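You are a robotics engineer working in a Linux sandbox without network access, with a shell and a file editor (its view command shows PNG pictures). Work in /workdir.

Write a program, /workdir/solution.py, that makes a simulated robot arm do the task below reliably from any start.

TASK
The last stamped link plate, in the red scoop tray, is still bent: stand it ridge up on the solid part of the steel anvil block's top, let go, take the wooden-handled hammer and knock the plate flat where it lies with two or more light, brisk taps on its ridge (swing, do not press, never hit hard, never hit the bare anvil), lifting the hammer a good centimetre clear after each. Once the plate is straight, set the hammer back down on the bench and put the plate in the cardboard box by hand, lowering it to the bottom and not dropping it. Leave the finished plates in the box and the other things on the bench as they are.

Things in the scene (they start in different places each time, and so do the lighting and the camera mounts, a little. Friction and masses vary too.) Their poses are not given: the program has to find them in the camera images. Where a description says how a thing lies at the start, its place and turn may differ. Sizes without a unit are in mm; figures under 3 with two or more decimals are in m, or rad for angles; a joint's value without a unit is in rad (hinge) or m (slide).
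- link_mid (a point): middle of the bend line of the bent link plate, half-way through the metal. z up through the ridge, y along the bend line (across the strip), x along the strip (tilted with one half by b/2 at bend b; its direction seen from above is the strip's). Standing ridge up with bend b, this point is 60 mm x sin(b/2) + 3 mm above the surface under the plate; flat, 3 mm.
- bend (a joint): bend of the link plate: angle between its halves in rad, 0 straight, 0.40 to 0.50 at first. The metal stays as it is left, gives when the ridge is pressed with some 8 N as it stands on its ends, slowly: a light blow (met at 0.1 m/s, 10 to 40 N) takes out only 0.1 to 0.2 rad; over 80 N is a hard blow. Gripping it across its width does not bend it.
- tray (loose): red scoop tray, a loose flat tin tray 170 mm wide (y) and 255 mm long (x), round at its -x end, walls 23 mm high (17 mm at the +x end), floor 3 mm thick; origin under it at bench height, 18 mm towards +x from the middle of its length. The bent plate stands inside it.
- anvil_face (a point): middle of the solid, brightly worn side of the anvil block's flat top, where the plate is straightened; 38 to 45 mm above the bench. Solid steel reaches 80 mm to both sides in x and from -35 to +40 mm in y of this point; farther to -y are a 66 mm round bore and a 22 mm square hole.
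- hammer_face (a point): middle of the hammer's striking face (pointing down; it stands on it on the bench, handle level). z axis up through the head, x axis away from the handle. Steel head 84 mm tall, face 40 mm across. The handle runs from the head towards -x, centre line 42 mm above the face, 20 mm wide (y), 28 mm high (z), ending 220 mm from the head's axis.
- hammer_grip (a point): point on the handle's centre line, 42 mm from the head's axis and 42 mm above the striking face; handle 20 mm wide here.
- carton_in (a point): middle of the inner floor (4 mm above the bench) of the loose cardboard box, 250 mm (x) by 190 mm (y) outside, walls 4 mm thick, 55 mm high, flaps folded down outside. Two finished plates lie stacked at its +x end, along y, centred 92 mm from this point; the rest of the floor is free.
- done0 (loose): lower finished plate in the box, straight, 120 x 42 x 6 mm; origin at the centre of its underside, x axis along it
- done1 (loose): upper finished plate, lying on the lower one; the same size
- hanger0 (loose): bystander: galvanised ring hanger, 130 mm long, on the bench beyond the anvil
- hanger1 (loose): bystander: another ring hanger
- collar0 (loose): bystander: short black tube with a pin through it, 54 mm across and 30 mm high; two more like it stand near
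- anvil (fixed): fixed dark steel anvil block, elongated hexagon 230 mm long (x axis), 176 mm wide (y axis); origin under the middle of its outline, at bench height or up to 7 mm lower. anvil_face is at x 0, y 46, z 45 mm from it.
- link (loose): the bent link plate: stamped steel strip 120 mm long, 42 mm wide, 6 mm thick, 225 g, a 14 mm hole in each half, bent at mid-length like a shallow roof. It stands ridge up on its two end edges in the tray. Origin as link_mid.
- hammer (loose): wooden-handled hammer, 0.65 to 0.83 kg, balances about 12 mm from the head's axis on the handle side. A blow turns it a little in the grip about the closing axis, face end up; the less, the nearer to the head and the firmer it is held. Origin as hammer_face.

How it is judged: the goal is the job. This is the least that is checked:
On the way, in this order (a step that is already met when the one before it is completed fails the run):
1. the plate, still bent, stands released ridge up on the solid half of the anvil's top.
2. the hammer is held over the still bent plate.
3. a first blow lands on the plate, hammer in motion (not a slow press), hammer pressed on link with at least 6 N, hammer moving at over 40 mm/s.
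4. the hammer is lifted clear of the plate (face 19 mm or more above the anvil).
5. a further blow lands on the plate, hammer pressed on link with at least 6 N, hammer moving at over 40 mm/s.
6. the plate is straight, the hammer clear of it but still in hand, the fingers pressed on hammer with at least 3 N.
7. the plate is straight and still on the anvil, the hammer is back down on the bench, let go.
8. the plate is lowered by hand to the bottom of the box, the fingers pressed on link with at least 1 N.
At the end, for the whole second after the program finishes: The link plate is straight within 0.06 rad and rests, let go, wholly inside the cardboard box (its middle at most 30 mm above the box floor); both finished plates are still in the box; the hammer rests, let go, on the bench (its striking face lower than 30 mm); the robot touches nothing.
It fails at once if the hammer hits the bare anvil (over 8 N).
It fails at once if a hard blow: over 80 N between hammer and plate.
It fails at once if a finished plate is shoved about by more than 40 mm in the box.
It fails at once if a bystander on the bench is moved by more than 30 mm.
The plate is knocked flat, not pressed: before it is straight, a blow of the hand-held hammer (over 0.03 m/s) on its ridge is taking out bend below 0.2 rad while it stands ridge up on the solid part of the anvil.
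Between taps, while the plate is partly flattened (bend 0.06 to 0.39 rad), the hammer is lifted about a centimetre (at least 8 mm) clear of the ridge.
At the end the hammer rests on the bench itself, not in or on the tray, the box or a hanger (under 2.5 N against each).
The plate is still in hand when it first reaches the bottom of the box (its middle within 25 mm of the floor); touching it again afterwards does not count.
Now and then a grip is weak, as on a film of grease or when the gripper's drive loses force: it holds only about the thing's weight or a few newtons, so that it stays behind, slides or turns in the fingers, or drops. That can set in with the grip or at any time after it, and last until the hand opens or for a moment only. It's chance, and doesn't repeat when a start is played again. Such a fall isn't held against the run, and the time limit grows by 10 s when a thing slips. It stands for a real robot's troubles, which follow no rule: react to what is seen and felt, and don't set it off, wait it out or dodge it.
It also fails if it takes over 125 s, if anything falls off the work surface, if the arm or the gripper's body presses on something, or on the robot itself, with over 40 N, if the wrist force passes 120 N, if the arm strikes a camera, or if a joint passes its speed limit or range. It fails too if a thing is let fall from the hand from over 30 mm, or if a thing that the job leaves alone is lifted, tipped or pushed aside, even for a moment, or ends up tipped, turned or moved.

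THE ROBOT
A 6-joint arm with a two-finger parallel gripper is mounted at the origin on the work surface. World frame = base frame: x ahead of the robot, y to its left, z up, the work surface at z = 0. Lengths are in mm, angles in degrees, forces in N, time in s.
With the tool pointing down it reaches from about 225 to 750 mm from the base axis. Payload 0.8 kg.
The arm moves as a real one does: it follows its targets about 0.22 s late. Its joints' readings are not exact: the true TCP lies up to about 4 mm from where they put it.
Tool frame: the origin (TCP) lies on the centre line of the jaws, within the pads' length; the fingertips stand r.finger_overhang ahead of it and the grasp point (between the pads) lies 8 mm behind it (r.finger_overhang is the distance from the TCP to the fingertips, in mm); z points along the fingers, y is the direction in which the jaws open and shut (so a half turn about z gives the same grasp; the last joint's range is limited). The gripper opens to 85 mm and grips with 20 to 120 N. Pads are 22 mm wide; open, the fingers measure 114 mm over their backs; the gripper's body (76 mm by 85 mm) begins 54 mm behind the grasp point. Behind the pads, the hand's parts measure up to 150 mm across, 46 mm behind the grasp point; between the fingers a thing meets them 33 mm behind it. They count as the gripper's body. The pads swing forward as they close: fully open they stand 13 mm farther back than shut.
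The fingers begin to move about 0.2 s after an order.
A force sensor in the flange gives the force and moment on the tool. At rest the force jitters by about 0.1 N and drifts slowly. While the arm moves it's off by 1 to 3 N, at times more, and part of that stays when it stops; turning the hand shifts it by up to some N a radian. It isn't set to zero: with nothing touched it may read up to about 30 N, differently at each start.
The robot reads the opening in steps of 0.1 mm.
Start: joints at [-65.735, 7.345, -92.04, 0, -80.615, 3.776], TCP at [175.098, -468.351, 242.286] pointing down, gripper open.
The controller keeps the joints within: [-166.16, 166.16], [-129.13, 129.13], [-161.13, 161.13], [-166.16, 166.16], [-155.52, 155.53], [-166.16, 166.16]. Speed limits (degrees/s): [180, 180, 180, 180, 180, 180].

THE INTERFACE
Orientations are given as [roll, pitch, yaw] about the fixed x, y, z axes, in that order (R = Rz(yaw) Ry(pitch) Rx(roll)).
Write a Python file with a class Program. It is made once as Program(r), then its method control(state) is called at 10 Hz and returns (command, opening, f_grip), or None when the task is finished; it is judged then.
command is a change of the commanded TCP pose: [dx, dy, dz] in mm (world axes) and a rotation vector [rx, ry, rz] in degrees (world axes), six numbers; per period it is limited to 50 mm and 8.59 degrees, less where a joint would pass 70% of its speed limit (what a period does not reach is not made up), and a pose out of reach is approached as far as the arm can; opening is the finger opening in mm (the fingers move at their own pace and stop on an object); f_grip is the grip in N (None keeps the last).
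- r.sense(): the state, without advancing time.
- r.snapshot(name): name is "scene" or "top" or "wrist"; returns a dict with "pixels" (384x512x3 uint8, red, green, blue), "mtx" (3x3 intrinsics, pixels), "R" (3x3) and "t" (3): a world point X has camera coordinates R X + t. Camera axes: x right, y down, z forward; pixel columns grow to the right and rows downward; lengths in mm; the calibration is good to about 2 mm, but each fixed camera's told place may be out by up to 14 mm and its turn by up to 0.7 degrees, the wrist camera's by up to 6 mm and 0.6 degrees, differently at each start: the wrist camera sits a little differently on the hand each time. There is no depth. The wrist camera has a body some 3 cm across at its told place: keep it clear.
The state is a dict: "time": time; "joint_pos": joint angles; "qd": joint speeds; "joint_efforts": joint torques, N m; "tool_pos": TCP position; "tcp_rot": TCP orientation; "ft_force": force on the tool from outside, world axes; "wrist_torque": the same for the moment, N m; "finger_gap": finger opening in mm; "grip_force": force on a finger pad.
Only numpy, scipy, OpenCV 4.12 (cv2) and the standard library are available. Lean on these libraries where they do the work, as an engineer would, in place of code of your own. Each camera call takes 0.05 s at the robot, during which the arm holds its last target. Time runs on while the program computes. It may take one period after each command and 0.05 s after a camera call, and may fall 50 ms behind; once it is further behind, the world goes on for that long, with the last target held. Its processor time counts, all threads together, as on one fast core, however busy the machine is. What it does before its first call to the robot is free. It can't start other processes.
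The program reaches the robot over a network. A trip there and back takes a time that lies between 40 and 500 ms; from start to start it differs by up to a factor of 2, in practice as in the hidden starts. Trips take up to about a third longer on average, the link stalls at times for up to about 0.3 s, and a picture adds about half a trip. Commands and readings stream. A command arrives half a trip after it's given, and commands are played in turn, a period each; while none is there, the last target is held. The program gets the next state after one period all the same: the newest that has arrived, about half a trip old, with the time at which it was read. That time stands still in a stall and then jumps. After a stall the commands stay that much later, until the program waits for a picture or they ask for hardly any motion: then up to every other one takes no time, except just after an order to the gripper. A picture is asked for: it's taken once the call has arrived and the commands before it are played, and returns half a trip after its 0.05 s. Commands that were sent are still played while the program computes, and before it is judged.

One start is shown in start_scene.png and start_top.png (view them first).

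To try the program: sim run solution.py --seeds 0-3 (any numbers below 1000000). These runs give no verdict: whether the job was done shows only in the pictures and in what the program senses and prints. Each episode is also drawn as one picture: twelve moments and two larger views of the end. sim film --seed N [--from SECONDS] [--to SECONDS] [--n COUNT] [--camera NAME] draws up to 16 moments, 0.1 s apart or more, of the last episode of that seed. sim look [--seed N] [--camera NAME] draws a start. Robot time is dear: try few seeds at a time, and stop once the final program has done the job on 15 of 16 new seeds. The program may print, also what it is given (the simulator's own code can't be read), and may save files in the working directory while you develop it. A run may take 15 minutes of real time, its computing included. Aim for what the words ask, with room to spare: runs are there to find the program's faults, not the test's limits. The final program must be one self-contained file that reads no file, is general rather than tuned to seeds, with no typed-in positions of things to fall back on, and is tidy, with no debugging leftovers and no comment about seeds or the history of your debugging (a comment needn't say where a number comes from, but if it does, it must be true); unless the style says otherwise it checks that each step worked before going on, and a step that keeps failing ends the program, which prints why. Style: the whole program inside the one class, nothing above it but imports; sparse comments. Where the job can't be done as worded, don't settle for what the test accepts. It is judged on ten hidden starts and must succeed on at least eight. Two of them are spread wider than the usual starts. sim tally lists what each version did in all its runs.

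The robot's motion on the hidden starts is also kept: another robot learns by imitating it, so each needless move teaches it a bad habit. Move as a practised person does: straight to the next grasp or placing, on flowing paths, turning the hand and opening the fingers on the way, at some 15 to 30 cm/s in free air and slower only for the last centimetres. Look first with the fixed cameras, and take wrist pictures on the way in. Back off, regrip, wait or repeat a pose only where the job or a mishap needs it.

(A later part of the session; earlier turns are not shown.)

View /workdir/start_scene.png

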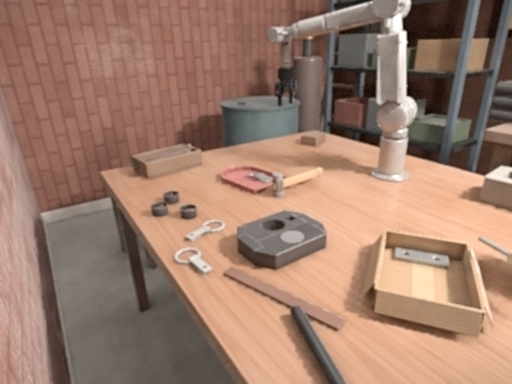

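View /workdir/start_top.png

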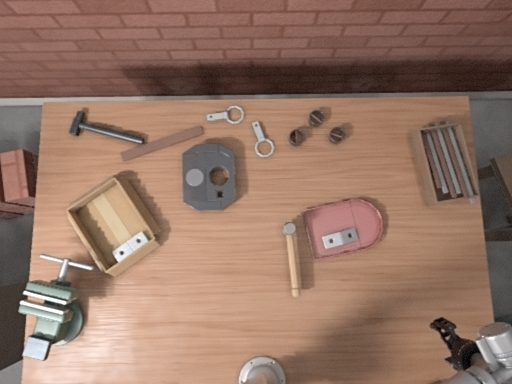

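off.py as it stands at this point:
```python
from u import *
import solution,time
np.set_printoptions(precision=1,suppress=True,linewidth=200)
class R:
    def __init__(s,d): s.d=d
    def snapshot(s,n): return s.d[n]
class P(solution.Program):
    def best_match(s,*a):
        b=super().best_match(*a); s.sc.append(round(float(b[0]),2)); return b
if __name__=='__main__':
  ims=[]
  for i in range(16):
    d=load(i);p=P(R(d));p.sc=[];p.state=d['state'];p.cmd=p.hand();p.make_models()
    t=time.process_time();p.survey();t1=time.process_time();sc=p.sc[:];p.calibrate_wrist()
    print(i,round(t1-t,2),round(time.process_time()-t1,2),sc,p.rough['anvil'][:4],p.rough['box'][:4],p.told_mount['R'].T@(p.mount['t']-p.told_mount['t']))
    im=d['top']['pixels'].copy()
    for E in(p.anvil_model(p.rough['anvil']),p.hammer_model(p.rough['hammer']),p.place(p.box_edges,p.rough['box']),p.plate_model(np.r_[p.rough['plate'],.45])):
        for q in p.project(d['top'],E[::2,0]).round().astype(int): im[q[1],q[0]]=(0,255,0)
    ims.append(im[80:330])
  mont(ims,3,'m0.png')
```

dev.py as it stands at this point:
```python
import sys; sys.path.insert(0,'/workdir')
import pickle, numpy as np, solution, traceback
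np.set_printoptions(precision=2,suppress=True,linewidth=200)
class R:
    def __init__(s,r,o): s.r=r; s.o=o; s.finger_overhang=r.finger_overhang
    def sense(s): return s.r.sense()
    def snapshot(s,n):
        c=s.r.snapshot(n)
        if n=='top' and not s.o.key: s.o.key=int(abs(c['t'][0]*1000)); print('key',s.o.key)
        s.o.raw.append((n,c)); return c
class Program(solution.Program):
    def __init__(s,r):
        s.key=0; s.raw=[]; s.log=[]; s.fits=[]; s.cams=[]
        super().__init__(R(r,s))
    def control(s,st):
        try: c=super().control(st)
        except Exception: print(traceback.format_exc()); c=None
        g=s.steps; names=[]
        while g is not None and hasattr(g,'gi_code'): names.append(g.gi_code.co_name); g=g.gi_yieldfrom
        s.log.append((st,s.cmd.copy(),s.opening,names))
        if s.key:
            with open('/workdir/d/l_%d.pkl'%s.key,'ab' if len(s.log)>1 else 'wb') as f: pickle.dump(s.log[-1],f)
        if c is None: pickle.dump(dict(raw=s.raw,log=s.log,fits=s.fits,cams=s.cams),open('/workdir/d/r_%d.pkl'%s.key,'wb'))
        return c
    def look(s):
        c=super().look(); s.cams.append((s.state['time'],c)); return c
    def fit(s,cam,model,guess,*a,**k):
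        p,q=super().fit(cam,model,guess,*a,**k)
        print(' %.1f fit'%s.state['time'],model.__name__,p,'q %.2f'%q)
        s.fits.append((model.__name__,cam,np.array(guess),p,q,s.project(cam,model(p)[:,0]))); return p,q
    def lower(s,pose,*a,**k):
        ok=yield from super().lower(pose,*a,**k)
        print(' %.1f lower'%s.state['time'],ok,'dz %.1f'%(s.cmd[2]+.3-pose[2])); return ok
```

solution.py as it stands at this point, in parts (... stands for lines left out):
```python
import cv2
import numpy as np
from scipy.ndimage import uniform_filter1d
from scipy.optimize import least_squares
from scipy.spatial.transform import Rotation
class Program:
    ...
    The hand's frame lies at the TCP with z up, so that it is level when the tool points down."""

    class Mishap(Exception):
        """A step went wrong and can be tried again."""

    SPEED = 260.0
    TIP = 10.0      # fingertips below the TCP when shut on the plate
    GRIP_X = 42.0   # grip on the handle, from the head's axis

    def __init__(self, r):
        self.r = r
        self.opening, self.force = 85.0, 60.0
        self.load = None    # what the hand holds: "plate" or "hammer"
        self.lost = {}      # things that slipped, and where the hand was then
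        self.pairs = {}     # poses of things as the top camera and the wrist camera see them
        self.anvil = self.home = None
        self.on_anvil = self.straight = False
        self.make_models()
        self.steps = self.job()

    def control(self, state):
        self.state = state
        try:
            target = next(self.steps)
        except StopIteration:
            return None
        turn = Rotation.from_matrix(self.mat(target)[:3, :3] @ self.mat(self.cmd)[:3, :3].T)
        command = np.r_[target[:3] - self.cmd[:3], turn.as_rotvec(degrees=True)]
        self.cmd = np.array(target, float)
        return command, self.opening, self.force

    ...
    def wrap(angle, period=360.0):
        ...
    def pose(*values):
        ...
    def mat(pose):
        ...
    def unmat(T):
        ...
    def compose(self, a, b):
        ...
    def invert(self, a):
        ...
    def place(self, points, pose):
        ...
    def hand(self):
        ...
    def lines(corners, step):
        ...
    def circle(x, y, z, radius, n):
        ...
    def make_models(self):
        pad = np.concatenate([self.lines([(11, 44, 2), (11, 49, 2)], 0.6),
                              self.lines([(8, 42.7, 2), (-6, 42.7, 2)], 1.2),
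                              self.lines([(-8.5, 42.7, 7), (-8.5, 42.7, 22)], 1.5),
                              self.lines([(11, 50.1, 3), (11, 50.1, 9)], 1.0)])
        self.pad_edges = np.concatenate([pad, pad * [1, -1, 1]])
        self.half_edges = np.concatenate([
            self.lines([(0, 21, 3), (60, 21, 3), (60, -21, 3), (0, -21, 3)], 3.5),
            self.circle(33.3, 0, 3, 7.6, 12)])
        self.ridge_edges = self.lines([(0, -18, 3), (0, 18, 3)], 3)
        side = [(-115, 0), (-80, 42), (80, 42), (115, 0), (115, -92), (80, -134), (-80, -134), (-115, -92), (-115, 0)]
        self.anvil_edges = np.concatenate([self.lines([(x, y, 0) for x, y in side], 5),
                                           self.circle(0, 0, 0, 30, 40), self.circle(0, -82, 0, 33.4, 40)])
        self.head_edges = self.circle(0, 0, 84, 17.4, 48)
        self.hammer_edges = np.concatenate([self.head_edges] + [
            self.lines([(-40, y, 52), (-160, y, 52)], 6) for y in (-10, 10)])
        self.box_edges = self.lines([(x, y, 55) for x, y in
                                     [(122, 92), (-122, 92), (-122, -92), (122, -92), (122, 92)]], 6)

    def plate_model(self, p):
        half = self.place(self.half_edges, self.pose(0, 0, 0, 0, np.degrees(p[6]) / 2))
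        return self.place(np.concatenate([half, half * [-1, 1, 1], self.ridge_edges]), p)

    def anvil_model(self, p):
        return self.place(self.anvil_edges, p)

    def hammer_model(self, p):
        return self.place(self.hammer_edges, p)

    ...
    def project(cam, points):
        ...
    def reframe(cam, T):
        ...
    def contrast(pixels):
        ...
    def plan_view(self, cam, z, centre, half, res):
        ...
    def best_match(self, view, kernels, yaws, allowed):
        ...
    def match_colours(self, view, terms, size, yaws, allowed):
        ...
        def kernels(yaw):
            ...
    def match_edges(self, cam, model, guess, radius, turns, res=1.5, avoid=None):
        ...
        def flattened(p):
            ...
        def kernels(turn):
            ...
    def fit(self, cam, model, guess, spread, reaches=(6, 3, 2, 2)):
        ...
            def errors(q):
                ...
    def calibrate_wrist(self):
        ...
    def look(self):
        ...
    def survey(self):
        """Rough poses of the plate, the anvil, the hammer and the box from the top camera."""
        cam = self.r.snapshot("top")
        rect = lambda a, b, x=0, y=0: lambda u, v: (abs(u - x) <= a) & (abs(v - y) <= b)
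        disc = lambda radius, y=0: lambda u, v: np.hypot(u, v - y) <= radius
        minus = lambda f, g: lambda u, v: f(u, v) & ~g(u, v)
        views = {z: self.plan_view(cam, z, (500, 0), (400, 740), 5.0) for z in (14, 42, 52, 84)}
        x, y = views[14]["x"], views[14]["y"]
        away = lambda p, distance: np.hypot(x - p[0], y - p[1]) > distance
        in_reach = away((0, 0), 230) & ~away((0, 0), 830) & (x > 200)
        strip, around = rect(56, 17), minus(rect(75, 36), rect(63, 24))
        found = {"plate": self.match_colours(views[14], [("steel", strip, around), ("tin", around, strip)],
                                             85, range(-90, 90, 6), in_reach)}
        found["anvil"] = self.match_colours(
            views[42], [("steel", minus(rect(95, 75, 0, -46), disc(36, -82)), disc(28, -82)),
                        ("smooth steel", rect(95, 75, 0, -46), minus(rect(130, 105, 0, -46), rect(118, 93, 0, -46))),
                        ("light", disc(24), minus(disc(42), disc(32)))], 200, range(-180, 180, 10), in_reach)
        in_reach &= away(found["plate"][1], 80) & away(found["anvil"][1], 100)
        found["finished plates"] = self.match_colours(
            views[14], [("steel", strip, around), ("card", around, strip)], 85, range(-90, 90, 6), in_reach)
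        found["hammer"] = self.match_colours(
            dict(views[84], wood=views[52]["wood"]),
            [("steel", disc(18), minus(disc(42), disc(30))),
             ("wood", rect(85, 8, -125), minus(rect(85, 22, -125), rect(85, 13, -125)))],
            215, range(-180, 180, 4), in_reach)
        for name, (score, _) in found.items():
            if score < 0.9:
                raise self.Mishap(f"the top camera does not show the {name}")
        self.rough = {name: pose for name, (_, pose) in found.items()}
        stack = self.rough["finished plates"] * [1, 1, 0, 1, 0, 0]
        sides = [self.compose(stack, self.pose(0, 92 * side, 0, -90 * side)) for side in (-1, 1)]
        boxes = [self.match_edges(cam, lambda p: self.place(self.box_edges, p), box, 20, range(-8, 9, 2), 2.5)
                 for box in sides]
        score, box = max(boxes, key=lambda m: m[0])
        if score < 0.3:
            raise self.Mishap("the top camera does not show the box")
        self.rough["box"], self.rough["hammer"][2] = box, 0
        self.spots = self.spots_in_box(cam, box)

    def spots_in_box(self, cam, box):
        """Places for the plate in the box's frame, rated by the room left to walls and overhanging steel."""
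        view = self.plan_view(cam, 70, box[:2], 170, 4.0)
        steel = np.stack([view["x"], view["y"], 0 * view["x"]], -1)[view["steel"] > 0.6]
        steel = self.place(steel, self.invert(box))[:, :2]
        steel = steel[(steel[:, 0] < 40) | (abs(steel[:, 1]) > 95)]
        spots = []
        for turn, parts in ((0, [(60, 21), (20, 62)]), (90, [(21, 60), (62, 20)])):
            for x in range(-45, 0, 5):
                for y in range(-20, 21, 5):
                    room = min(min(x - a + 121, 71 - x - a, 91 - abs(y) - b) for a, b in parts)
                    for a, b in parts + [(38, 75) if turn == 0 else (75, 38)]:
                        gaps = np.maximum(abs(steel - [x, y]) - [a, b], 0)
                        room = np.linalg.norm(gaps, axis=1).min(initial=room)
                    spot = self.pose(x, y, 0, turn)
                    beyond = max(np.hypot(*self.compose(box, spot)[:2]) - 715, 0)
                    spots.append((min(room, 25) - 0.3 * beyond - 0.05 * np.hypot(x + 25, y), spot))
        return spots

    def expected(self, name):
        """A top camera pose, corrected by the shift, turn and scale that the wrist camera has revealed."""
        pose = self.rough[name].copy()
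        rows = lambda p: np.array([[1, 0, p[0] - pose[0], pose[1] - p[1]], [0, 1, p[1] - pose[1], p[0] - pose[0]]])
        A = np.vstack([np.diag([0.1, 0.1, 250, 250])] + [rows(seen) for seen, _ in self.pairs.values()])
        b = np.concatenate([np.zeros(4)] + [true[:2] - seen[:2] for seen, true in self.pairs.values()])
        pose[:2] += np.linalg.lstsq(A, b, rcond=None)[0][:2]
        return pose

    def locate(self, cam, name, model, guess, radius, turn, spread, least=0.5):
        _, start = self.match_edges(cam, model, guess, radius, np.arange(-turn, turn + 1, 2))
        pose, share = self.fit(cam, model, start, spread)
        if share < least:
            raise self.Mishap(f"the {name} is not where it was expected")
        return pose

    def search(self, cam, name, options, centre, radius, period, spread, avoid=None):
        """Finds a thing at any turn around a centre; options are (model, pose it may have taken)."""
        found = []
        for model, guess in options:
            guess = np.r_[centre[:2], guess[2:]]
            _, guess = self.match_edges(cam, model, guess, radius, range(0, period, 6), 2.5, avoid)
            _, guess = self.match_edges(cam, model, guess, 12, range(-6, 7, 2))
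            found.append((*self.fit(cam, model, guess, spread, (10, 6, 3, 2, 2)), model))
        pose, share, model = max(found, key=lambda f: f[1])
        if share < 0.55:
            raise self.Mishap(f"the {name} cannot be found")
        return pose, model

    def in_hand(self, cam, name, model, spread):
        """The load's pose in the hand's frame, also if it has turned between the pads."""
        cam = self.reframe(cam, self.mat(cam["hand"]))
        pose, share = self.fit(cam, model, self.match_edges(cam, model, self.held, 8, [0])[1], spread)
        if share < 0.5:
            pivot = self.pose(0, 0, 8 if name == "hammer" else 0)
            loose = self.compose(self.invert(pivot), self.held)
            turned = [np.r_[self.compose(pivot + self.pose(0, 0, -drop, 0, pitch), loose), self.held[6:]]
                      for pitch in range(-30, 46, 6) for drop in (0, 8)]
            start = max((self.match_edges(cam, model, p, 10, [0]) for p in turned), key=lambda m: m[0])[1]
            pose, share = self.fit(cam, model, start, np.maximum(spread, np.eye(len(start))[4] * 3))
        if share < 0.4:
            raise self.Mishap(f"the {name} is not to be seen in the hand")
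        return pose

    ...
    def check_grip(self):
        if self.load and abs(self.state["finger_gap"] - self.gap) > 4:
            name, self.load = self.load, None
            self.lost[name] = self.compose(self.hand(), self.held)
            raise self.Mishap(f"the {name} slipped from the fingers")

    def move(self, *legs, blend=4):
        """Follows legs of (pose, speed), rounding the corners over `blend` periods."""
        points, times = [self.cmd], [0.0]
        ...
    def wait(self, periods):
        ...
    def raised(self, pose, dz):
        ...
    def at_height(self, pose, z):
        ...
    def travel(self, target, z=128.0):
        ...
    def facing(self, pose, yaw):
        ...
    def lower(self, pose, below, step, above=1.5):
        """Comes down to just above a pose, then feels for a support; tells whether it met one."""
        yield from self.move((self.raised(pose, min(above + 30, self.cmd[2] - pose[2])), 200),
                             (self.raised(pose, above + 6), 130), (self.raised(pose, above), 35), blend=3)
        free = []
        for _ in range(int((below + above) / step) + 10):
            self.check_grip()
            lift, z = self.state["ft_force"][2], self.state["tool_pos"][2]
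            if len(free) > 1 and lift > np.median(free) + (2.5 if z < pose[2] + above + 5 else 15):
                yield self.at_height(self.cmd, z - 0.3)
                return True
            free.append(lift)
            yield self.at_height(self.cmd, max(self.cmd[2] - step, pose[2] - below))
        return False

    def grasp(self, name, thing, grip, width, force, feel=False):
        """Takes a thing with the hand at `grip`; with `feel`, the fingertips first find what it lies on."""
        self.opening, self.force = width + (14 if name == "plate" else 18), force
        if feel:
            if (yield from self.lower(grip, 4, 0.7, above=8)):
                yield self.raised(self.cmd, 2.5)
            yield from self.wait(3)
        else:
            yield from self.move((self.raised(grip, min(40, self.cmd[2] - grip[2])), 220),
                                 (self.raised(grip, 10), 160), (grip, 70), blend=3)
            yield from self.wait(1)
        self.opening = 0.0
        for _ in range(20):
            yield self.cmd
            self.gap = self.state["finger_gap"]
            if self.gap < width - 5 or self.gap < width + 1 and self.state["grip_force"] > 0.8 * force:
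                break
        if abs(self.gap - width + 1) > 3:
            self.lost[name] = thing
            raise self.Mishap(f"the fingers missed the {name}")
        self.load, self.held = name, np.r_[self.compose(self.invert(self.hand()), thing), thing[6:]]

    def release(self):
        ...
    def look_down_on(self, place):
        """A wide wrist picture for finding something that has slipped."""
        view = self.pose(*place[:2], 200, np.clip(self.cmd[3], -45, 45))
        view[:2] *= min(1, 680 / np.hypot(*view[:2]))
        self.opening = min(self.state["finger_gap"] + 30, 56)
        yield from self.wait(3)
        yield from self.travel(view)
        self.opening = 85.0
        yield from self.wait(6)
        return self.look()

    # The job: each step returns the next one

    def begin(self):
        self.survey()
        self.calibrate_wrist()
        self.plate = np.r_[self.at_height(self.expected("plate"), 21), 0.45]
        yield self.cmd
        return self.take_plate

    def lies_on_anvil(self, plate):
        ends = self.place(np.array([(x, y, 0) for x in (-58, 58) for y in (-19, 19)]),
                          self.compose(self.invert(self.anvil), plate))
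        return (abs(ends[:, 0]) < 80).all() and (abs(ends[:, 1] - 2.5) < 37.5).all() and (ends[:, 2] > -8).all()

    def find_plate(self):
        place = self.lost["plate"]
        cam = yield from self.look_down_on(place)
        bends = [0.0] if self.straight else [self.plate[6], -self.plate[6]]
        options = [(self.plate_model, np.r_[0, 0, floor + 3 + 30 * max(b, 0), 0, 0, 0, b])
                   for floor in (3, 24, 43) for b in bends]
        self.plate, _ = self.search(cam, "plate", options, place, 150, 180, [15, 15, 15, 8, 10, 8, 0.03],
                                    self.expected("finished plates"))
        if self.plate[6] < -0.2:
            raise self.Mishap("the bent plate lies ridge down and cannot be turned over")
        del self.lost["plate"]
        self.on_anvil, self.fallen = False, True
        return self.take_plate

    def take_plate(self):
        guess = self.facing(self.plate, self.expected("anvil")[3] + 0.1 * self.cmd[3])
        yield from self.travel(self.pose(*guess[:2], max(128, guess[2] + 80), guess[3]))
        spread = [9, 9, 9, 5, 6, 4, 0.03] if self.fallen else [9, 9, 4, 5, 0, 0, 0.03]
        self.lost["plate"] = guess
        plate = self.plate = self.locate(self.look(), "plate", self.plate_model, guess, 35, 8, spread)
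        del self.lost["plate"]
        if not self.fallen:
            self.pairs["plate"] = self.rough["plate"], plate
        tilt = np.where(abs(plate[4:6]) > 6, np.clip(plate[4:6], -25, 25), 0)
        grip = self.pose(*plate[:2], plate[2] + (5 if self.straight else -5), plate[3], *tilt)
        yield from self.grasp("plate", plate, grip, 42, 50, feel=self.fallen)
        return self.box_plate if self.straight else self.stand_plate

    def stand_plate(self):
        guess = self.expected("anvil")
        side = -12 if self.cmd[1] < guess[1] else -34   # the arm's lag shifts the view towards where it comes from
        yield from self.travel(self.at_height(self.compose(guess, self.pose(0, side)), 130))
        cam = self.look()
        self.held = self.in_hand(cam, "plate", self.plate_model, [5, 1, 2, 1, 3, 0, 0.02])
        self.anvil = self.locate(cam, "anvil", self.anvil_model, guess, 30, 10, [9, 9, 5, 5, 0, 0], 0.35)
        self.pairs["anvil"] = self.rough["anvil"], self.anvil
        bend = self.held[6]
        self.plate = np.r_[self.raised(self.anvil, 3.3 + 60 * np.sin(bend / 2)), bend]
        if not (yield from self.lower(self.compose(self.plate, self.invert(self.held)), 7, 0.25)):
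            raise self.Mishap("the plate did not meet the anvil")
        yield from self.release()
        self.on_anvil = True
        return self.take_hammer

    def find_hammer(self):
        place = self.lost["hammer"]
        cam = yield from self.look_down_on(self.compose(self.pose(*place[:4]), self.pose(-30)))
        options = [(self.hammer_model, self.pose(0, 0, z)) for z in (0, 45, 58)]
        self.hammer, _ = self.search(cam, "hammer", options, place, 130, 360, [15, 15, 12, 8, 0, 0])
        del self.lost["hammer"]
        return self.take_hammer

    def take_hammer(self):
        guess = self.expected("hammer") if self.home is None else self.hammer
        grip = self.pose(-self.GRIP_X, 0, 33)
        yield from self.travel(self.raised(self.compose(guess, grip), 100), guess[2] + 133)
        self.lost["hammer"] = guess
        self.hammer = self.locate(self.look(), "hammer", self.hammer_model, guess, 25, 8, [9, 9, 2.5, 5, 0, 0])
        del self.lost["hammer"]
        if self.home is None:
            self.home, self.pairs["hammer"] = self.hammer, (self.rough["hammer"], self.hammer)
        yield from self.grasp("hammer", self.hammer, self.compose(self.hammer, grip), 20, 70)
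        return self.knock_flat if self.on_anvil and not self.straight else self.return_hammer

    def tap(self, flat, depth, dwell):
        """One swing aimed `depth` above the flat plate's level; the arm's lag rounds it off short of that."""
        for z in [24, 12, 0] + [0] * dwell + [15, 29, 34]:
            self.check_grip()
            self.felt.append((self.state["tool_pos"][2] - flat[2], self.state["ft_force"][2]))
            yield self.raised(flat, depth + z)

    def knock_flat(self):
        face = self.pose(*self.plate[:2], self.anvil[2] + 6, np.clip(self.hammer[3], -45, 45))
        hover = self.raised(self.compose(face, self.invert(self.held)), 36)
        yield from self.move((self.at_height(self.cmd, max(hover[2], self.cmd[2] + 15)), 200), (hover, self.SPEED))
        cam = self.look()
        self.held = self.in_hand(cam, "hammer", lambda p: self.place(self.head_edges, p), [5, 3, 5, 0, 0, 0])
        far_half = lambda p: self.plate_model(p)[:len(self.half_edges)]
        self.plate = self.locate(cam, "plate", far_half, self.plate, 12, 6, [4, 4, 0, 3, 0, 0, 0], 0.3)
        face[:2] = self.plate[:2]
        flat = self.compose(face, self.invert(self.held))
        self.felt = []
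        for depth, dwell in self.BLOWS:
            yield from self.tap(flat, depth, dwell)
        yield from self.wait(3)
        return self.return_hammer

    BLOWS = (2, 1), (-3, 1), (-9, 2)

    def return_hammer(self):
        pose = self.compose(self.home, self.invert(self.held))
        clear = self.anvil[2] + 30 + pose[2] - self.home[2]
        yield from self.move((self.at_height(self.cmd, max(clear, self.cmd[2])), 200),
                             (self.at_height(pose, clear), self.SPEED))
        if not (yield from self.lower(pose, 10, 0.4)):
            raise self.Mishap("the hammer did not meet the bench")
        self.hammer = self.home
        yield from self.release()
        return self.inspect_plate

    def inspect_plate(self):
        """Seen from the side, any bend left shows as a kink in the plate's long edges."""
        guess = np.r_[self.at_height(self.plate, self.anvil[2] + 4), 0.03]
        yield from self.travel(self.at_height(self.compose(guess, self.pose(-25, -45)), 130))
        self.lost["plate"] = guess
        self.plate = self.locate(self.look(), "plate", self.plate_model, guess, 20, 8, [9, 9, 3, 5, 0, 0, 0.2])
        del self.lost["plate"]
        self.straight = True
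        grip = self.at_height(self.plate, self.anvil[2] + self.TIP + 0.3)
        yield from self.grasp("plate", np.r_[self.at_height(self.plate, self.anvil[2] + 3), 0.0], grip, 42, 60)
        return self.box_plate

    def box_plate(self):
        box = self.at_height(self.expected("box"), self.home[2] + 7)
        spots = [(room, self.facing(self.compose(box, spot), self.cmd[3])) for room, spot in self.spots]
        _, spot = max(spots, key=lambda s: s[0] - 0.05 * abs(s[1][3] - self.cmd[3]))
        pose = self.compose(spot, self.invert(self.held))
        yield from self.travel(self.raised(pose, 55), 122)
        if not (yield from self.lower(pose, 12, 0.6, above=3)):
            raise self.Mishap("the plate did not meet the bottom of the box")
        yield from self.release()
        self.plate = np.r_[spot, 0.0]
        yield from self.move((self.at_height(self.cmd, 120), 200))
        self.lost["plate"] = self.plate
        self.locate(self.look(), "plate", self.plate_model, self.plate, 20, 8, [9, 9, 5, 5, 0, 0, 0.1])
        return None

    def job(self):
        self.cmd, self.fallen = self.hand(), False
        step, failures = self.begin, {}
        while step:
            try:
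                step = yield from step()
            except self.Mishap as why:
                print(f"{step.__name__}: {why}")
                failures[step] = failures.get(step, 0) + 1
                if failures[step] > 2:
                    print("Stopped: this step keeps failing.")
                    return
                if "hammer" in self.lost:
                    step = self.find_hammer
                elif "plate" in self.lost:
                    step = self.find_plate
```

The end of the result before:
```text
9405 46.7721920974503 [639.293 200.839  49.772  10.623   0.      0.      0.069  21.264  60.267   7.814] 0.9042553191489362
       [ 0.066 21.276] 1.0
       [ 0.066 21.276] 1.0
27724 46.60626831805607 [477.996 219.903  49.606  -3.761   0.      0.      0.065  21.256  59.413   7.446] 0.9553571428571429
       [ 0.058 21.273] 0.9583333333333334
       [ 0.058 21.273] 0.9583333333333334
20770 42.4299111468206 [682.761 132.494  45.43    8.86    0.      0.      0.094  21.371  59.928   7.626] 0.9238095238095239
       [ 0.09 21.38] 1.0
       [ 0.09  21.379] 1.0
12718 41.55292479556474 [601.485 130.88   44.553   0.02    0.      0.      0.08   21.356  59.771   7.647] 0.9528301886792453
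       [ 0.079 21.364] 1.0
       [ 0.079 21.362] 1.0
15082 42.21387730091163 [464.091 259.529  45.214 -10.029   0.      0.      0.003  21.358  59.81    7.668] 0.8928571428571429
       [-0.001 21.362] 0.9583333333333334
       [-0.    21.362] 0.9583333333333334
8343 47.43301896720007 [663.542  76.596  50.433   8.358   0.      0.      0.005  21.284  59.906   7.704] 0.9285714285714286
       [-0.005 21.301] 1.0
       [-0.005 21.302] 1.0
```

```bash
cd /workdir; cat > t9.py <<'E'
from off import *
ims=[]
for i in (7,5,9,1,3,12,14,13):
    d=load(i);p=P(R(d));p.sc=[];p.state=d['state'];p.cmd=p.hand();p.survey()
    box=p.rough['box'];v=p.plan_view(d['top'],70,box[:2],170,1.0)
    a=rect(d['top'],box[0]-170,box[0]+170,box[1]-170,box[1]+170,70,1.)[:340,:340].copy()
    b=np.repeat((v['steel'][::-1,::-1]*255).astype('u1')[:340,:340,None],3,2)
    for t in(0,90):
        r,s=max([x for x in p.spots if x[1][3]==t],key=lambda x:x[0]);print(i,round(r,1),s[:4])
    r,s=max(p.spots,key=lambda x:x[0]);w=p.compose(box,s)
    for A,B in((60,21),(38,75)):
        q=p.place(np.array([(A,B,0),(-A,B,0),(-A,-B,0),(A,-B,0)]),w)[:,:2]
        cv2.polylines(a,[(170-(q-box[:2]))[:,::-1].astype('i4')],True,(0,255,0))
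    ims+=[a,b]
mont(ims,4,'m0.png')
# bar tip from several starts
E
python3 t9.py
```

View /workdir/m0.png

```text
7 0.0 [-25.   0.   0.   0.]
7 0.0 [-25.   0.   0.  90.]
5 25.0 [-25.   0.   0.   0.]
5 25.0 [-25.   0.   0.  90.]
9 15.0 [-45.   0.   0.   0.]
9 1.1 [-45.   0.   0.  90.]
1 25.0 [-25.   0.   0.   0.]
1 25.0 [-25.   0.   0.  90.]
3 0.0 [-25.   0.   0.   0.]
3 0.0 [-25.   0.   0.  90.]
12 25.0 [-25.   0.   0.   0.]
12 25.0 [-25.   0.   0.  90.]
14 25.0 [-25.   0.   0.   0.]
14 25.0 [-25.   0.   0.  90.]
13 25.0 [-25.   0.   0.   0.]
13 25.0 [-25.   0.   0.  90.]
```

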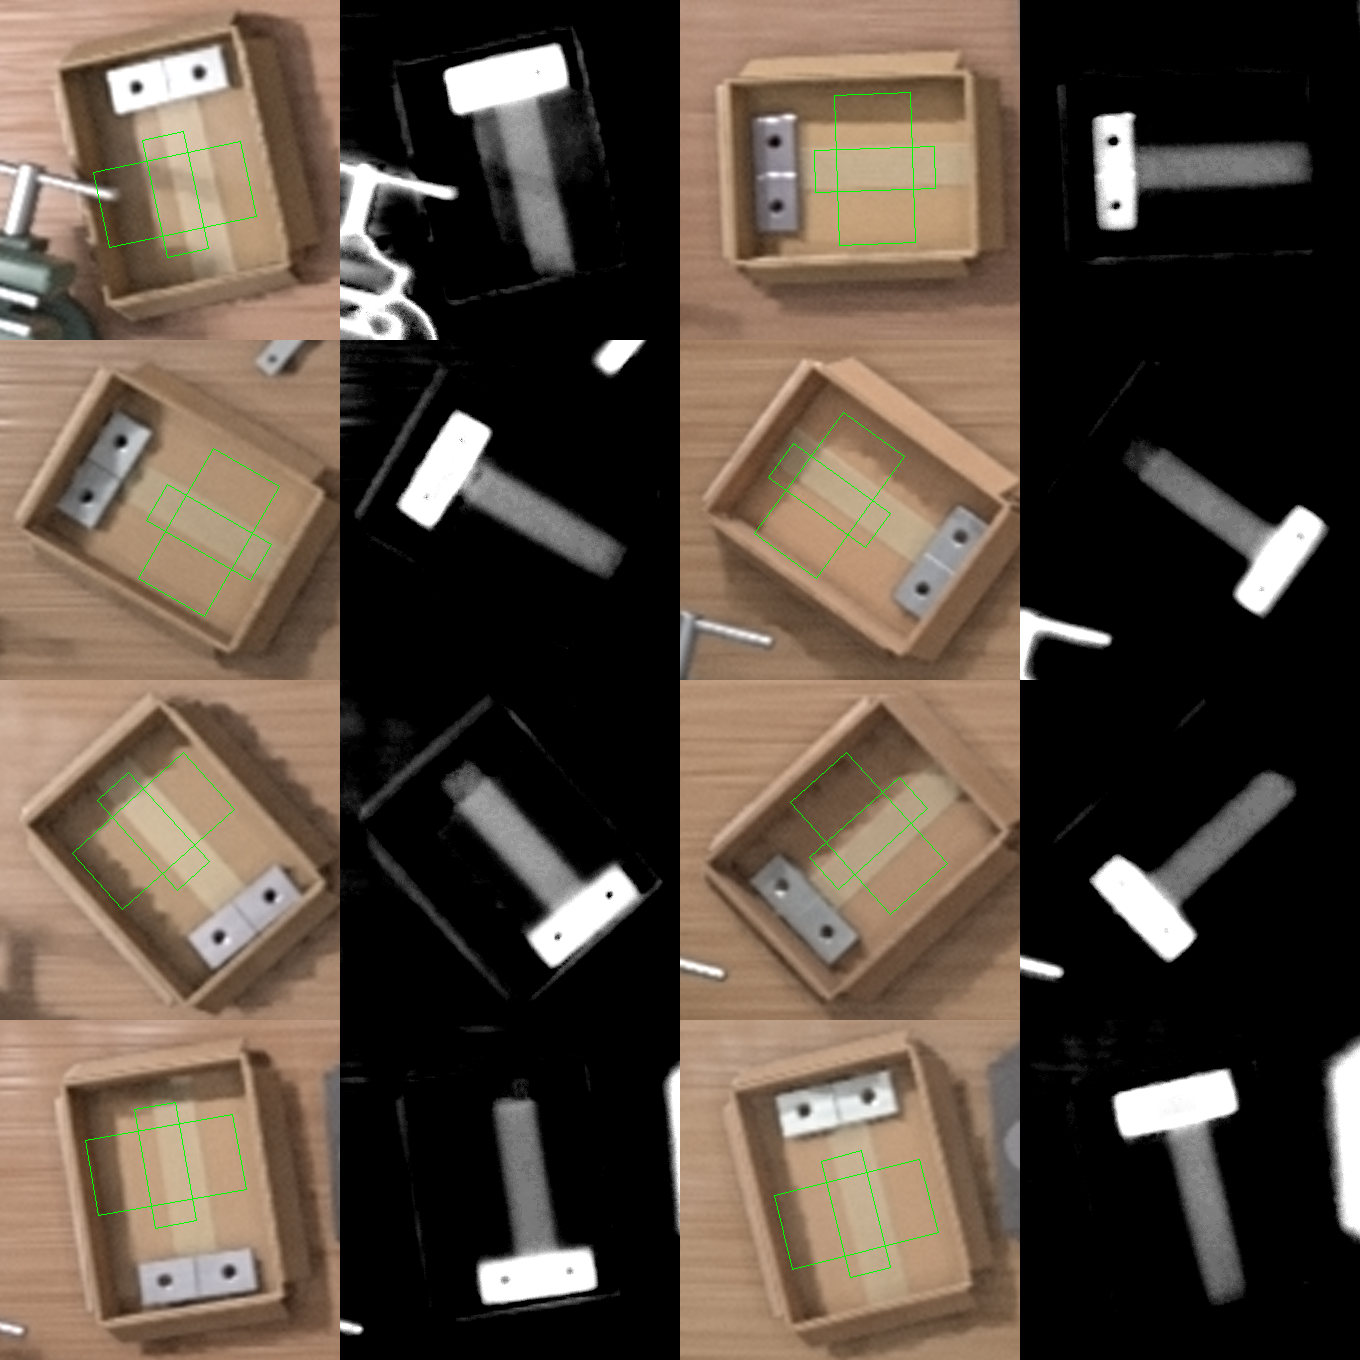

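```bash
cd /workdir; python3 - <<'E'
s=open('solution.py').read()
def rep(a,b):
    global s
    assert s.count(a)==1,a
    s=s.replace(a,b)
rep('''        self.on_anvil = self.straight = False
''','''        self.rough = None
        self.fallen = self.on_anvil = self.struck = self.straight = self.boxed = False
        self.hammer_astray = self.regrip = False
''')
rep('''self.lines([(0, 21, 3), (60, 21, 3), (60, -21, 3), (0, -21, 3)], 3.5)''','''self.lines([(0, 21.3, 3), (60, 21.3, 3), (60, -21.3, 3), (0, -21.3, 3)], 3.5)''')
rep('''        self.ridge_edges =''','''        self.side_edges = np.concatenate([self.lines([(3, y, 3), (57, y, 3)], 1.5) for y in (-21.3, 21.3)])
        self.ridge_edges =''')
rep("self.head_edges = self.circle(0, 0, 84, 17.4, 48)","self.head_edges = np.concatenate([self.circle(0, 0, 84, 17.4, 48),\n                                          self.lines([(25.2, -6, 56), (25.2, 6, 56)], 1.2)])")
rep('''    def anvil_model(''','''    def lying_model(self, p, edges=None):
        """The plate with its pose taken at the height of its ends, so that the bend lifts only the ridge."""
        half = self.place(self.half_edges if edges is None else edges,
                          self.pose(0, 0, 60 * np.sin(p[6] / 2), 0, np.degrees(p[6]) / 2))
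        return self.place(np.concatenate([half, half * [-1, 1, 1]]), p)

    def head_model(self, p):
        return self.place(self.head_edges, p)

    def anvil_model(''')
rep('self.plan_view(cam, 70, box[:2], 170, 4.0)','self.plan_view(cam, 78, box[:2], 170, 4.0)')
rep('[view["steel"] > 0.6]','[view["steel"] - view["card"] > 0.35]')
rep('''        self.rough = {name: pose for name, (_, pose) in found.items()}
        stack = self.rough["finished''','''        rough = {name: pose for name, (_, pose) in found.items()}
        stack = rough["finished''')
rep('''        self.rough["box"], self.rough["hammer"][2] = box, 0
        self.spots = self.spots_in_box(cam, box)
''','''        rough["box"], rough["hammer"][2] = box, 0
        self.rough, self.spots = rough, self.spots_in_box(cam, box)
''')
a=s.index("    def in_hand(");b=s.index("    # Motion")
s=s[:a]+'''    def see_load(self, cam):
        """Updates the load's pose in the hand's frame, also if it has turned or slid between the pads."""
        cam = self.reframe(cam, self.mat(cam["hand"]))
        model, spread, pivot = {"plate": (self.plate_model, [5, 1, 2, 1, 3, 0, 0.02], self.pose(0, 0, -3)),
                                "hammer": (self.head_model, [5, 3, 5, 0, 3, 0], self.pose(0, 0, 8))}[self.load]
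        pose, share = self.fit(cam, model, self.match_edges(cam, model, self.held, 6, [0], 1.0)[1], spread)
        if share < 0.55:
            loose = self.compose(self.invert(pivot), self.held)
            turned = [np.r_[self.compose(pivot + self.pose(0, 0, -drop, 0, pitch), loose), self.held[6:]]
                      for pitch in range(-30, 46, 5) for drop in (0, 7)]
            starts = sorted((self.match_edges(cam, model, p, 6, [0]) for p in turned), key=lambda m: -m[0])
            pose, share = max([(pose, share)] + [self.fit(cam, model, p, spread, (10, 6, 3, 2)) for _, p in starts[:4]],
                              key=lambda f: f[1])
        if share < 0.4:
            raise self.Mishap(f"the {self.load} is not to be seen in the hand")
        self.held = pose

'''+s[b:]
rep('''            raise self.Mishap(f"the {name} slipped from the fingers")
''','''            raise self.Mishap(f"the {name} slipped from the fingers")
        if self.load == "hammer" and not self.regrip and self.state["grip_force"] < 0.7 * self.force:
            self.regrip = True
            raise self.Mishap("the grip on the hammer has weakened")
''')
rep('''feels for a support; tells whether it met one."""''','''feels for a support; returns how far above the pose it met one."""''')
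rep('''                yield self.at_height(self.cmd, z - 0.3)
                return True''','''                yield self.at_height(self.cmd, z - 0.3)
                return z - pose[2]''')
rep('''        return False

    def grasp''','''        return -np.inf

    def grasp''')
rep("if (yield from self.lower(grip, 4, 0.7, above=8)):","if (yield from self.lower(grip, 4, 0.7, above=8)) > -np.inf:")
a=s.index("    # The job")
s=s[:a]+'''    # The job

    def begin(self):
        self.calibrate_wrist()
        self.survey()
        self.plate = np.r_[self.at_height(self.expected("plate"), 20), 0.45]
        yield from ()

    def on_solid_steel(self, plate):
        corners = np.array([(x, y, 0) for x in (-58, 58) for y in (-19, 19)])
        x, y, z = self.place(corners, self.compose(self.invert(self.anvil), plate)).T
        return max(abs(x)) < 80 and -35 < min(y) and max(y) < 40 and min(z) > -8

    def find_plate(self):
        place = self.lost["plate"]
        cam = yield from self.look_down_on(place)
        bends = [0.0] if self.straight else [self.plate[6], -self.plate[6]]
        options = [np.r_[0, 0, floor + 3 + 30 * max(b, 0), 0, 0, 0, b] for floor in (3, 24, 43) for b in bends]
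        plate = self.search(cam, "plate", self.plate_model, options, place, 180, [15, 15, 15, 8, 10, 8, 0.05],
                            self.expected("finished plates"))
        if plate[6] < -0.2:
            raise self.Mishap("the bent plate lies ridge down and cannot be turned over")
        del self.lost["plate"]
        self.plate, self.fallen = plate, True
        self.on_anvil = self.anvil is not None and self.on_anvil and self.on_solid_steel(plate)
        if self.on_anvil:
            self.plate = np.r_[self.facing(self.pose(*plate[:4]), self.anvil[3]), plate[6]]

    def take_plate(self):
        guess = self.facing(self.plate, self.expected("anvil")[3] + 0.1 * self.cmd[3])
        yield from self.travel(self.pose(*guess[:2], max(128, guess[2] + 80), guess[3]))
        spread = [9, 9, 9, 5, 6, 4, 0.03] if self.fallen else [9, 9, 4, 5, 0, 0, 0.03]
        plate = self.plate = self.locate(self.look(), "plate", self.plate_model, guess, 35, 8, spread)
        self.pairs.setdefault("plate", (self.rough["plate"], plate))
        tilt = np.where(abs(plate[4:6]) > 6, np.clip(plate[4:6], -25, 25), 0)
        grip = self.pose(*plate[:2], plate[2] + (6 if self.straight else -3), plate[3], *tilt)
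        yield from self.grasp("plate", plate, grip, 42, feel=self.fallen)

    def stand_plate(self):
        guess = self.expected("anvil")
        side = -12 if self.cmd[1] < guess[1] else -36   # the arm's lag shifts the view towards where it comes from
        yield from self.travel(self.at_height(self.compose(guess, self.pose(0, side)), 130))
        cam = self.look()
        self.see_load(cam)
        self.anvil = self.locate(cam, "anvil", self.anvil_model, guess, 30, 10, [9, 9, 5, 5, 0, 0], 0.35)
        self.pairs["anvil"] = self.rough["anvil"], self.anvil
        bend = self.held[6]
        self.plate = np.r_[self.raised(self.anvil, 3 + 60 * np.sin(bend / 2)), bend]
        if abs((yield from self.lower(self.compose(self.plate, self.invert(self.held)), 7, 0.25))) > 7:
            raise self.Mishap("the plate did not meet the anvil where it should")
        yield from self.release()
        self.on_anvil, self.struck = True, False

    def find_hammer(self):
        place = self.lost["hammer"]
        cam = yield from self.look_down_on(self.compose(self.pose(*place[:4]), self.pose(-30)))
        options = [self.pose(0, 0, z) for z in (0, 25, 45, 58)]
        self.hammer = self.search(cam, "hammer", self.hammer_model, options, place, 360, [15, 15, 12, 8, 0, 0])
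        del self.lost["hammer"]

    def take_hammer(self):
        guess = self.expected("hammer") if self.home is None else self.hammer
        grip = self.pose(-42, 0, 33)
        yield from self.travel(self.raised(self.compose(guess, grip), 100), guess[2] + 133)
        self.hammer = self.locate(self.look(), "hammer", self.hammer_model, guess, 25, 8, [9, 9, 2.5, 5, 0, 0])
        if self.home is None:
            self.home, self.pairs["hammer"] = self.hammer, (self.rough["hammer"], self.hammer)
        yield from self.grasp("hammer", self.hammer, self.compose(self.hammer, grip), 20)
        self.hammer_astray, self.regrip = True, False

    def strike(self, flat, blows):
        """Swings at (depth, dwell) each, depth counted from the flat plate's level: the arm's lag rounds a
        swing off well short of it. Returns the lowest level reached and the greatest force felt."""
        levels = [depth + z for depth, dwell in blows for z in [24, 12, 0] + [0] * dwell + [15, 29, 34]]
        felt = []
        for i in range(len(levels) + 12):
            self.check_grip()
            felt.append((self.state["tool_pos"][2] - flat[2], self.state["ft_force"][2]))
            z, force = np.transpose(felt)
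            if i >= len(levels) and z.argmin() > len(levels) - 6 and z[-1] > z.min() + 3:
                break
            yield self.raised(flat, levels[min(i, len(levels) - 1)])
        return z.min(), force.max() - np.median(force)

    def knock_flat(self):
        face = self.pose(*self.plate[:2], self.anvil[2] + 6, np.clip(self.hammer[3], -45, 45))
        hover = self.raised(self.compose(face, self.invert(self.held)), 36)
        yield from self.move((self.at_height(self.cmd, max(hover[2], self.cmd[2])), 200), (hover, self.SPEED))
        cam = self.look()
        self.see_load(cam)
        if abs(self.held[4]) > 7 or self.held[2] < -43:
            self.regrip = True
            raise self.Mishap("the hammer has shifted in the grip")
        far_half = lambda p: self.plate_model(p)[:len(self.half_edges)]
        self.plate = self.locate(cam, "plate", far_half, self.plate, 12, 6, [4, 4, 0, 3, 0, 0, 0], 0.35)
        face[:2] = self.plate[:2]
        flat = self.compose(face, self.invert(self.held))
        blows = [(2, 1), (-2.5, 1), (-9, 2)][0 if self.plate[6] > 0.3 else 1:]
        lowest, force = yield from self.strike(flat, blows)
        if lowest > -0.3 and force > 6:
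            lowest, force = yield from self.strike(flat, [(-9.5, 2)])
        if lowest < -4 or force < 6:
            self.regrip = True
            raise self.Mishap("the last blow did not land solidly")
        self.struck = True

    def return_hammer(self):
        pose = self.compose(self.home, self.invert(self.held))
        clear = self.anvil[2] + 30 + pose[2] - self.home[2]
        if np.hypot(*(pose - self.cmd)[:2]) > 15:
            yield from self.move((self.at_height(self.cmd, max(clear, self.cmd[2])), 200),
                                 (self.at_height(pose, clear), self.SPEED))
        if abs((yield from self.lower(pose, 10, 0.4))) > 7:
            raise self.Mishap("the hammer did not meet the bench where it should")
        yield from self.release()
        self.hammer, self.hammer_astray = self.home, False

    def inspect_plate(self):
        """Takes the plate if it is straight: seen from the side, a bend shows as a kink in its long edges."""
        guess = np.r_[self.at_height(self.plate, self.anvil[2] + 3), 0.0]
        yield from self.travel(self.at_height(self.compose(guess, self.pose(-15, -45)), 130))
        cam = self.look()
        plate = self.locate(cam, "plate", self.lying_model, guess, 20, 8, [9, 9, 0, 5, 0, 0, 0.2])
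        sides = lambda p: self.lying_model(p, self.side_edges)
        plate[6] = self.fit(cam, sides, plate, [0, 3, 0, 2, 0, 0, 0.2], (4, 3, 2, 2))[0][6]
        self.plate = np.r_[self.raised(plate, 60 * np.sin(plate[6] / 2)), plate[6]]
        if plate[6] > 0.04:
            self.struck, self.on_anvil = False, self.on_solid_steel(plate)
            raise self.Mishap(f"the plate is still bent by {plate[6]:.2f} rad")
        self.straight = True
        yield from self.grasp("plate", self.plate, self.at_height(plate, self.anvil[2] + self.TIP + 0.3), 42)

    def box_plate(self):
        box = self.at_height(self.expected("box"), self.home[2] + 7)
        spots = [(room, self.facing(self.compose(box, spot), self.cmd[3])) for room, spot in self.spots]
        _, spot = max(spots, key=lambda s: s[0] - 0.05 * abs(s[1][3] - self.cmd[3]))
        pose = self.compose(spot, self.invert(self.held))
        yield from self.travel(self.raised(pose, 70), 122)
        if abs((yield from self.lower(pose, 10, 0.6, above=3))) > 8:
            raise self.Mishap("the plate did not meet the bottom of the box where it should")
        yield from self.release()
        self.on_anvil, self.plate = False, np.r_[spot, 0.0]
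        yield from self.move((self.at_height(self.cmd, 120), 200))
        self.locate(self.look(), "plate", self.plate_model, self.plate, 20, 8, [9, 9, 5, 5, 0, 0, 0])
        self.boxed = True

    def check_load(self):
        yield from self.move((self.raised(self.cmd, 20 if self.cmd[2] < 90 else 0), 120))
        self.see_load(self.look())
        self.doubt = False

    def next_step(self):
        if self.rough is None:
            return self.begin
        if self.load and self.doubt:
            return self.check_load
        if self.load == "plate":
            return self.box_plate if self.straight else self.stand_plate
        if self.load == "hammer":
            ready = self.on_anvil and not (self.struck or self.regrip or self.lost)
            return self.knock_flat if ready else self.return_hammer
        if "hammer" in self.lost:
            return self.find_hammer
        if self.hammer_astray:
            return self.take_hammer
        if "plate" in self.lost:
            return self.find_plate
        if self.on_anvil:
            return self.inspect_plate if self.struck else self.take_hammer
        return None if self.boxed else self.take_plate

    def job(self):
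        self.cmd, self.doubt = self.hand(), False
        failures = {}
        while step := self.next_step():
            try:
                yield from step()
            except self.Mishap as why:
                print(f"{step.__name__}: {why}")
                failures[step] = failures.get(step, 0) + 1
                if failures[step] > 2:
                    print("Stopped, as this step keeps failing.")
                    return
                self.doubt = self.load is not None
        print("Done.")
'''
rep('''        if share < least:
            raise''','''        if share < least:
            self.lost[name] = guess
            raise''')
rep("def search(self, cam, name, options, centre, radius, period, spread, avoid=None):","def search(self, cam, name, model, options, centre, period, spread, avoid=None):")
rep('options are (model, pose it may have taken)','options are poses it may have taken')
rep("for model, guess in options:","for guess in options:")
rep("guess, radius, range(0, period, 6)","guess, 150, range(0, period, 6)")
rep("found.append((*self.fit(cam, model, guess, spread, (10, 6, 3, 2, 2)), model))\n        pose, share, model =","found.append(self.fit(cam, model, guess, spread, (10, 6, 3, 2, 2)))\n        pose, share =")
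rep("        return pose, model\n","        return pose\n")
rep("self.struck or self.regrip or self.lost)",'self.struck or self.regrip or "plate" in self.lost)')
rep("width, force, feel=False)","width, feel=False)")
rep('self.opening, self.force = width + (14 if name == "plate" else 18), force','self.opening = width + (14 if name == "plate" else 18)')
rep("> 0.8 * force","> 0.8 * self.GRIP")
s=s.replace("self.opening, self.force = 85.0, 60.0","self.opening = 85.0").replace("self.force","self.GRIP")
rep("    GRIP_X = 42.0   # grip on the handle, from the head's axis\n","    GRIP = 62.0     # holds the hammer through a blow; from about 85 N the wrist chatters at a blow\n")
open('solution.py','w').write(s)
s=open('dev.py').read()
s=s.replace("print(' %.1f lower'%s.state['time'],ok,'dz %.1f'%(s.cmd[2]+.3-pose[2]))","print(' %.1f lower dz %.1f'%(s.state['time'],ok))")
s+='''    def strike(s,*a):
        o=yield from super().strike(*a); print(' %.1f strike'%s.state['time'],np.array(o)); return o
'''
open('dev.py','w').write(s)
E
sed -i "s/'tap' in/'strike' in/" taps.py; python3 t9.py; sim run dev.py --seeds 6-7;  sim run dev.py --seeds 10-11
```

```text
7 1.4 [-25. -20.   0.   0.]
7 13.0 [-40. -15.   0.  90.]
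5 25.0 [-25.   0.   0.   0.]
5 25.0 [-25.   0.   0.  90.]
9 25.0 [-25.   0.   0.   0.]
9 25.0 [-25.   0.   0.  90.]
1 25.0 [-25.   0.   0.   0.]
1 25.0 [-25.   0.   0.  90.]
3 25.0 [-25.   0.   0.   0.]
3 25.0 [-25.   0.   0.  90.]
12 25.0 [-25.   0.   0.   0.]
12 25.0 [-25.   0.   0.  90.]
14 25.0 [-25.   0.   0.   0.]
14 25.0 [-25.   0.   0.  90.]
13 25.0 [-25.   0.   0.   0.]
13 25.0 [-25.   0.   0.  90.]
seed 6: ran (41.32 s, 1.51 s of it while the program computed)
  peaks (forces smoothed over 0.04 s; joint_speed as a share of its limit): {'wrist_N': 21.39, 'joint_speed': 0.27}
  printed:
     0.0 fit <lambda> [-2.33 -2.4   6.78  0.24  0.    0.  ] q 0.92
    key 25575
     6.6 fit plate_model [457.28 457.23  21.33   9.16   0.     0.     0.45] q 0.91
     11.0 fit plate_model [ 0.17 -0.1   1.92  0.35  0.64 -0.02  0.51] q 0.69
     11.0 fit anvil_model [626.19 258.78  43.41   5.86   0.     0.  ] q 0.60
     14.9 lower dz -1.4
     17.1 fit hammer_model [703.28 -17.8    1.33  16.92   0.     0.  ] q 0.89
     21.3 fit head_model [ 43.42  -0.16 -34.18   0.    -0.43   0.02] q 0.78
     21.3 fit <lambda> [626.84 258.72  61.44   6.16   0.     0.     0.51] q 0.78
     24.7 strike [-1.21 20.39]
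     28.3 lower dz -0.0
     30.4 fit lying_model [628.48 259.61  46.41   5.83   0.     0.     0.02] q 0.85
     30.4 fit <lambda> [628.48 259.62  46.41   5.83   0.     0.     0.02] q 0.95
     37.9 lower dz 0.9
     39.1 fit plate_model [ 513.8  -271.83    8.6    24.12    0.      0.      0.  ] q 0.84
    Done.
seed 7: ran (37.4 s, 1.51 s of it while the program computed)
  peaks (forces smoothed over 0.04 s; joint_speed as a share of its limit): {'wrist_N': 17.47, 'joint_speed': 0.45}
  printed:
     0.0 fit <lambda> [-2.66  1.07  3.62  0.28  0.    0.  ] q 0.92
    key 3206
     3.3 fit plate_model [ 371.06 -417.9    22.94  -59.52    0.      0.      0.48] q 0.96
     8.8 fit plate_model [ 0.59  0.12 -0.55  0.05  0.95  0.02  0.48] q 0.73
     8.8 fit anvil_model [571.99 243.79  40.33 -10.47   0.     0.  ] q 0.65
     12.2 lower dz -1.4
     14.9 fit hammer_model [ 628.66 -155.08    0.87   11.43    0.      0.  ] q 0.96
     19.2 fit head_model [ 42.98   0.21 -33.92   0.03   0.12   0.01] q 0.72
     19.2 fit <lambda> [572.15 243.6   57.51  -9.98   0.     0.     0.48] q 0.81
     22.1 strike [-1.4  26.27]
     25.8 lower dz 0.2
     28.4 fit lying_model [574.31 243.96  43.33  -9.86   0.     0.     0.  ] q 0.88
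     28.4 fit <lambda> [574.31 243.96  43.33  -9.88   0.     0.     0.  ] q 0.94
     34.3 lower dz 1.2
     35.5 fit plate_model [361.84 458.36   9.61 -77.93   0.     0.     0.  ] q 0.88
    Done.
seed 6 drawn, picture: /workdir/pics/film_39_6.png
seed 7 drawn, picture: /workdir/pics/film_39_7.png
2 run
seed 10: ran (38.48 s, 1.5 s of it while the program computed)
  peaks (forces smoothed over 0.04 s; joint_speed as a share of its limit): {'wrist_N': 13.92, 'joint_speed': 0.28}
  printed:
     0.0 fit <lambda> [-6.09  3.25 -0.34  0.31  0.    0.  ] q 0.92
    key 49329
     5.8 fit plate_model [410.64 359.75  20.03 -35.64   0.     0.     0.44] q 0.98
     10.2 fit plate_model [-0.54  0.16  0.99  0.04  0.4  -0.07  0.43] q 0.68
     10.2 fit anvil_model [621.45 119.46  46.78   0.24   0.     0.  ] q 0.66
     13.4 lower dz -1.1
     15.8 fit hammer_model [ 512.8  -196.73    0.24   -3.55    0.      0.  ] q 0.83
     20.0 fit head_model [ 40.94  -0.14 -33.96  -0.02   0.97   0.04] q 0.67
     20.0 fit <lambda> [622.84 119.17  62.55   0.17   0.     0.     0.43] q 0.95
     22.9 strike [-1.47 18.51]
     26.3 lower dz 0.3
     28.6 fit lying_model [624.56 119.4   49.78   0.2    0.     0.     0.01] q 0.90
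     28.6 fit <lambda> [624.56 119.34  49.78   0.19   0.     0.     0.01] q 0.98
     35.4 lower dz 2.5
     36.6 fit plate_model [ 582.48 -432.11    8.79   10.      0.      0.      0.  ] q 0.80
    Done.
seed 11: ran (52.71 s, 1.49 s of it while the program computed)
  peaks (forces smoothed over 0.04 s; joint_speed as a share of its limit): {'wrist_N': 21.73, 'joint_speed': 0.52}
  printed:
     0.0 fit <lambda> [-7.38 -2.31  0.19 -0.32  0.    0.  ] q 0.88
    key 19179
     5.3 fit plate_model [345.85 304.37  20.18 -88.03   0.     0.     0.37] q 0.91
     9.8 fit plate_model [ 0.21  0.02 -1.09  0.25  0.55 -0.06  0.33] q 0.71
     9.8 fit anvil_model [530.    40.86  43.65  -2.82   0.     0.  ] q 0.60
     12.7 lower dz -0.6
     14.7 fit hammer_model [ 508.34 -187.73    1.32   11.62    0.      0.  ] q 0.83
     18.2 fit head_model [ 45.16   0.77 -34.09   0.01  -1.29   0.02] q 0.71
     18.2 fit <lambda> [531.01  43.71  56.52  -6.35   0.     0.     0.33] q 0.50
     21.0 strike [-1.36 27.29]
     24.0 lower dz 0.5
     25.9 fit lying_model [532.13  39.63  46.65  -2.76   0.     0.     0.12] q 0.60
     25.9 fit <lambda> [532.13  39.63  46.65  -2.79   0.     0.     0.13] q 0.58
    inspect_plate: the plate is still bent by 0.13 rad
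     27.5 fit hammer_model [ 507.35 -190.41    0.94   12.08    0.      0.  ] q 0.80
     31.3 fit head_model [ 38.56   0.79 -37.56   0.01   4.51   0.01] q 0.69
     31.3 fit <lambda> [532.04  40.89  50.67  -2.69   0.     0.     0.13] q 0.53
     33.5 strike [-1.84 26.9 ]
     36.6 lower dz -0.4
     38.5 fit lying_model [532.29  40.69  46.65  -3.65   0.     0.     0.03] q 0.58
     38.5 fit <lambda> [532.29  40.49  46.65  -3.61   0.     0.     0.07] q 0.49
    inspect_plate: the plate is still bent by 0.07 rad
     40.0 fit hammer_model [ 509.71 -190.09   -0.08   12.08    0.      0.  ] q 0.73
     43.7 fit head_model [ 45.72   0.91 -31.84   0.    -1.19   0.01] q 0.66
     43.7 fit <lambda> [532.75  42.81  48.84  -5.32   0.     0.     0.07] q 0.53
     45.9 strike [-1.13 23.14]
     48.9 lower dz 0.2
     50.9 fit lying_model [532.28  40.31  46.65  -3.28   0.     0.     0.06] q 0.58
     50.9 fit <lambda> [532.28  39.71  46.65  -2.78   0.     0.     0.12] q 0.62
    inspect_plate: the plate is still bent by 0.12 rad
    Stopped, as this step keeps failing.
seed 10 drawn, picture: /workdir/pics/film_41_10.png
seed 11 drawn, picture: /workdir/pics/film_41_11.png
2 run
```

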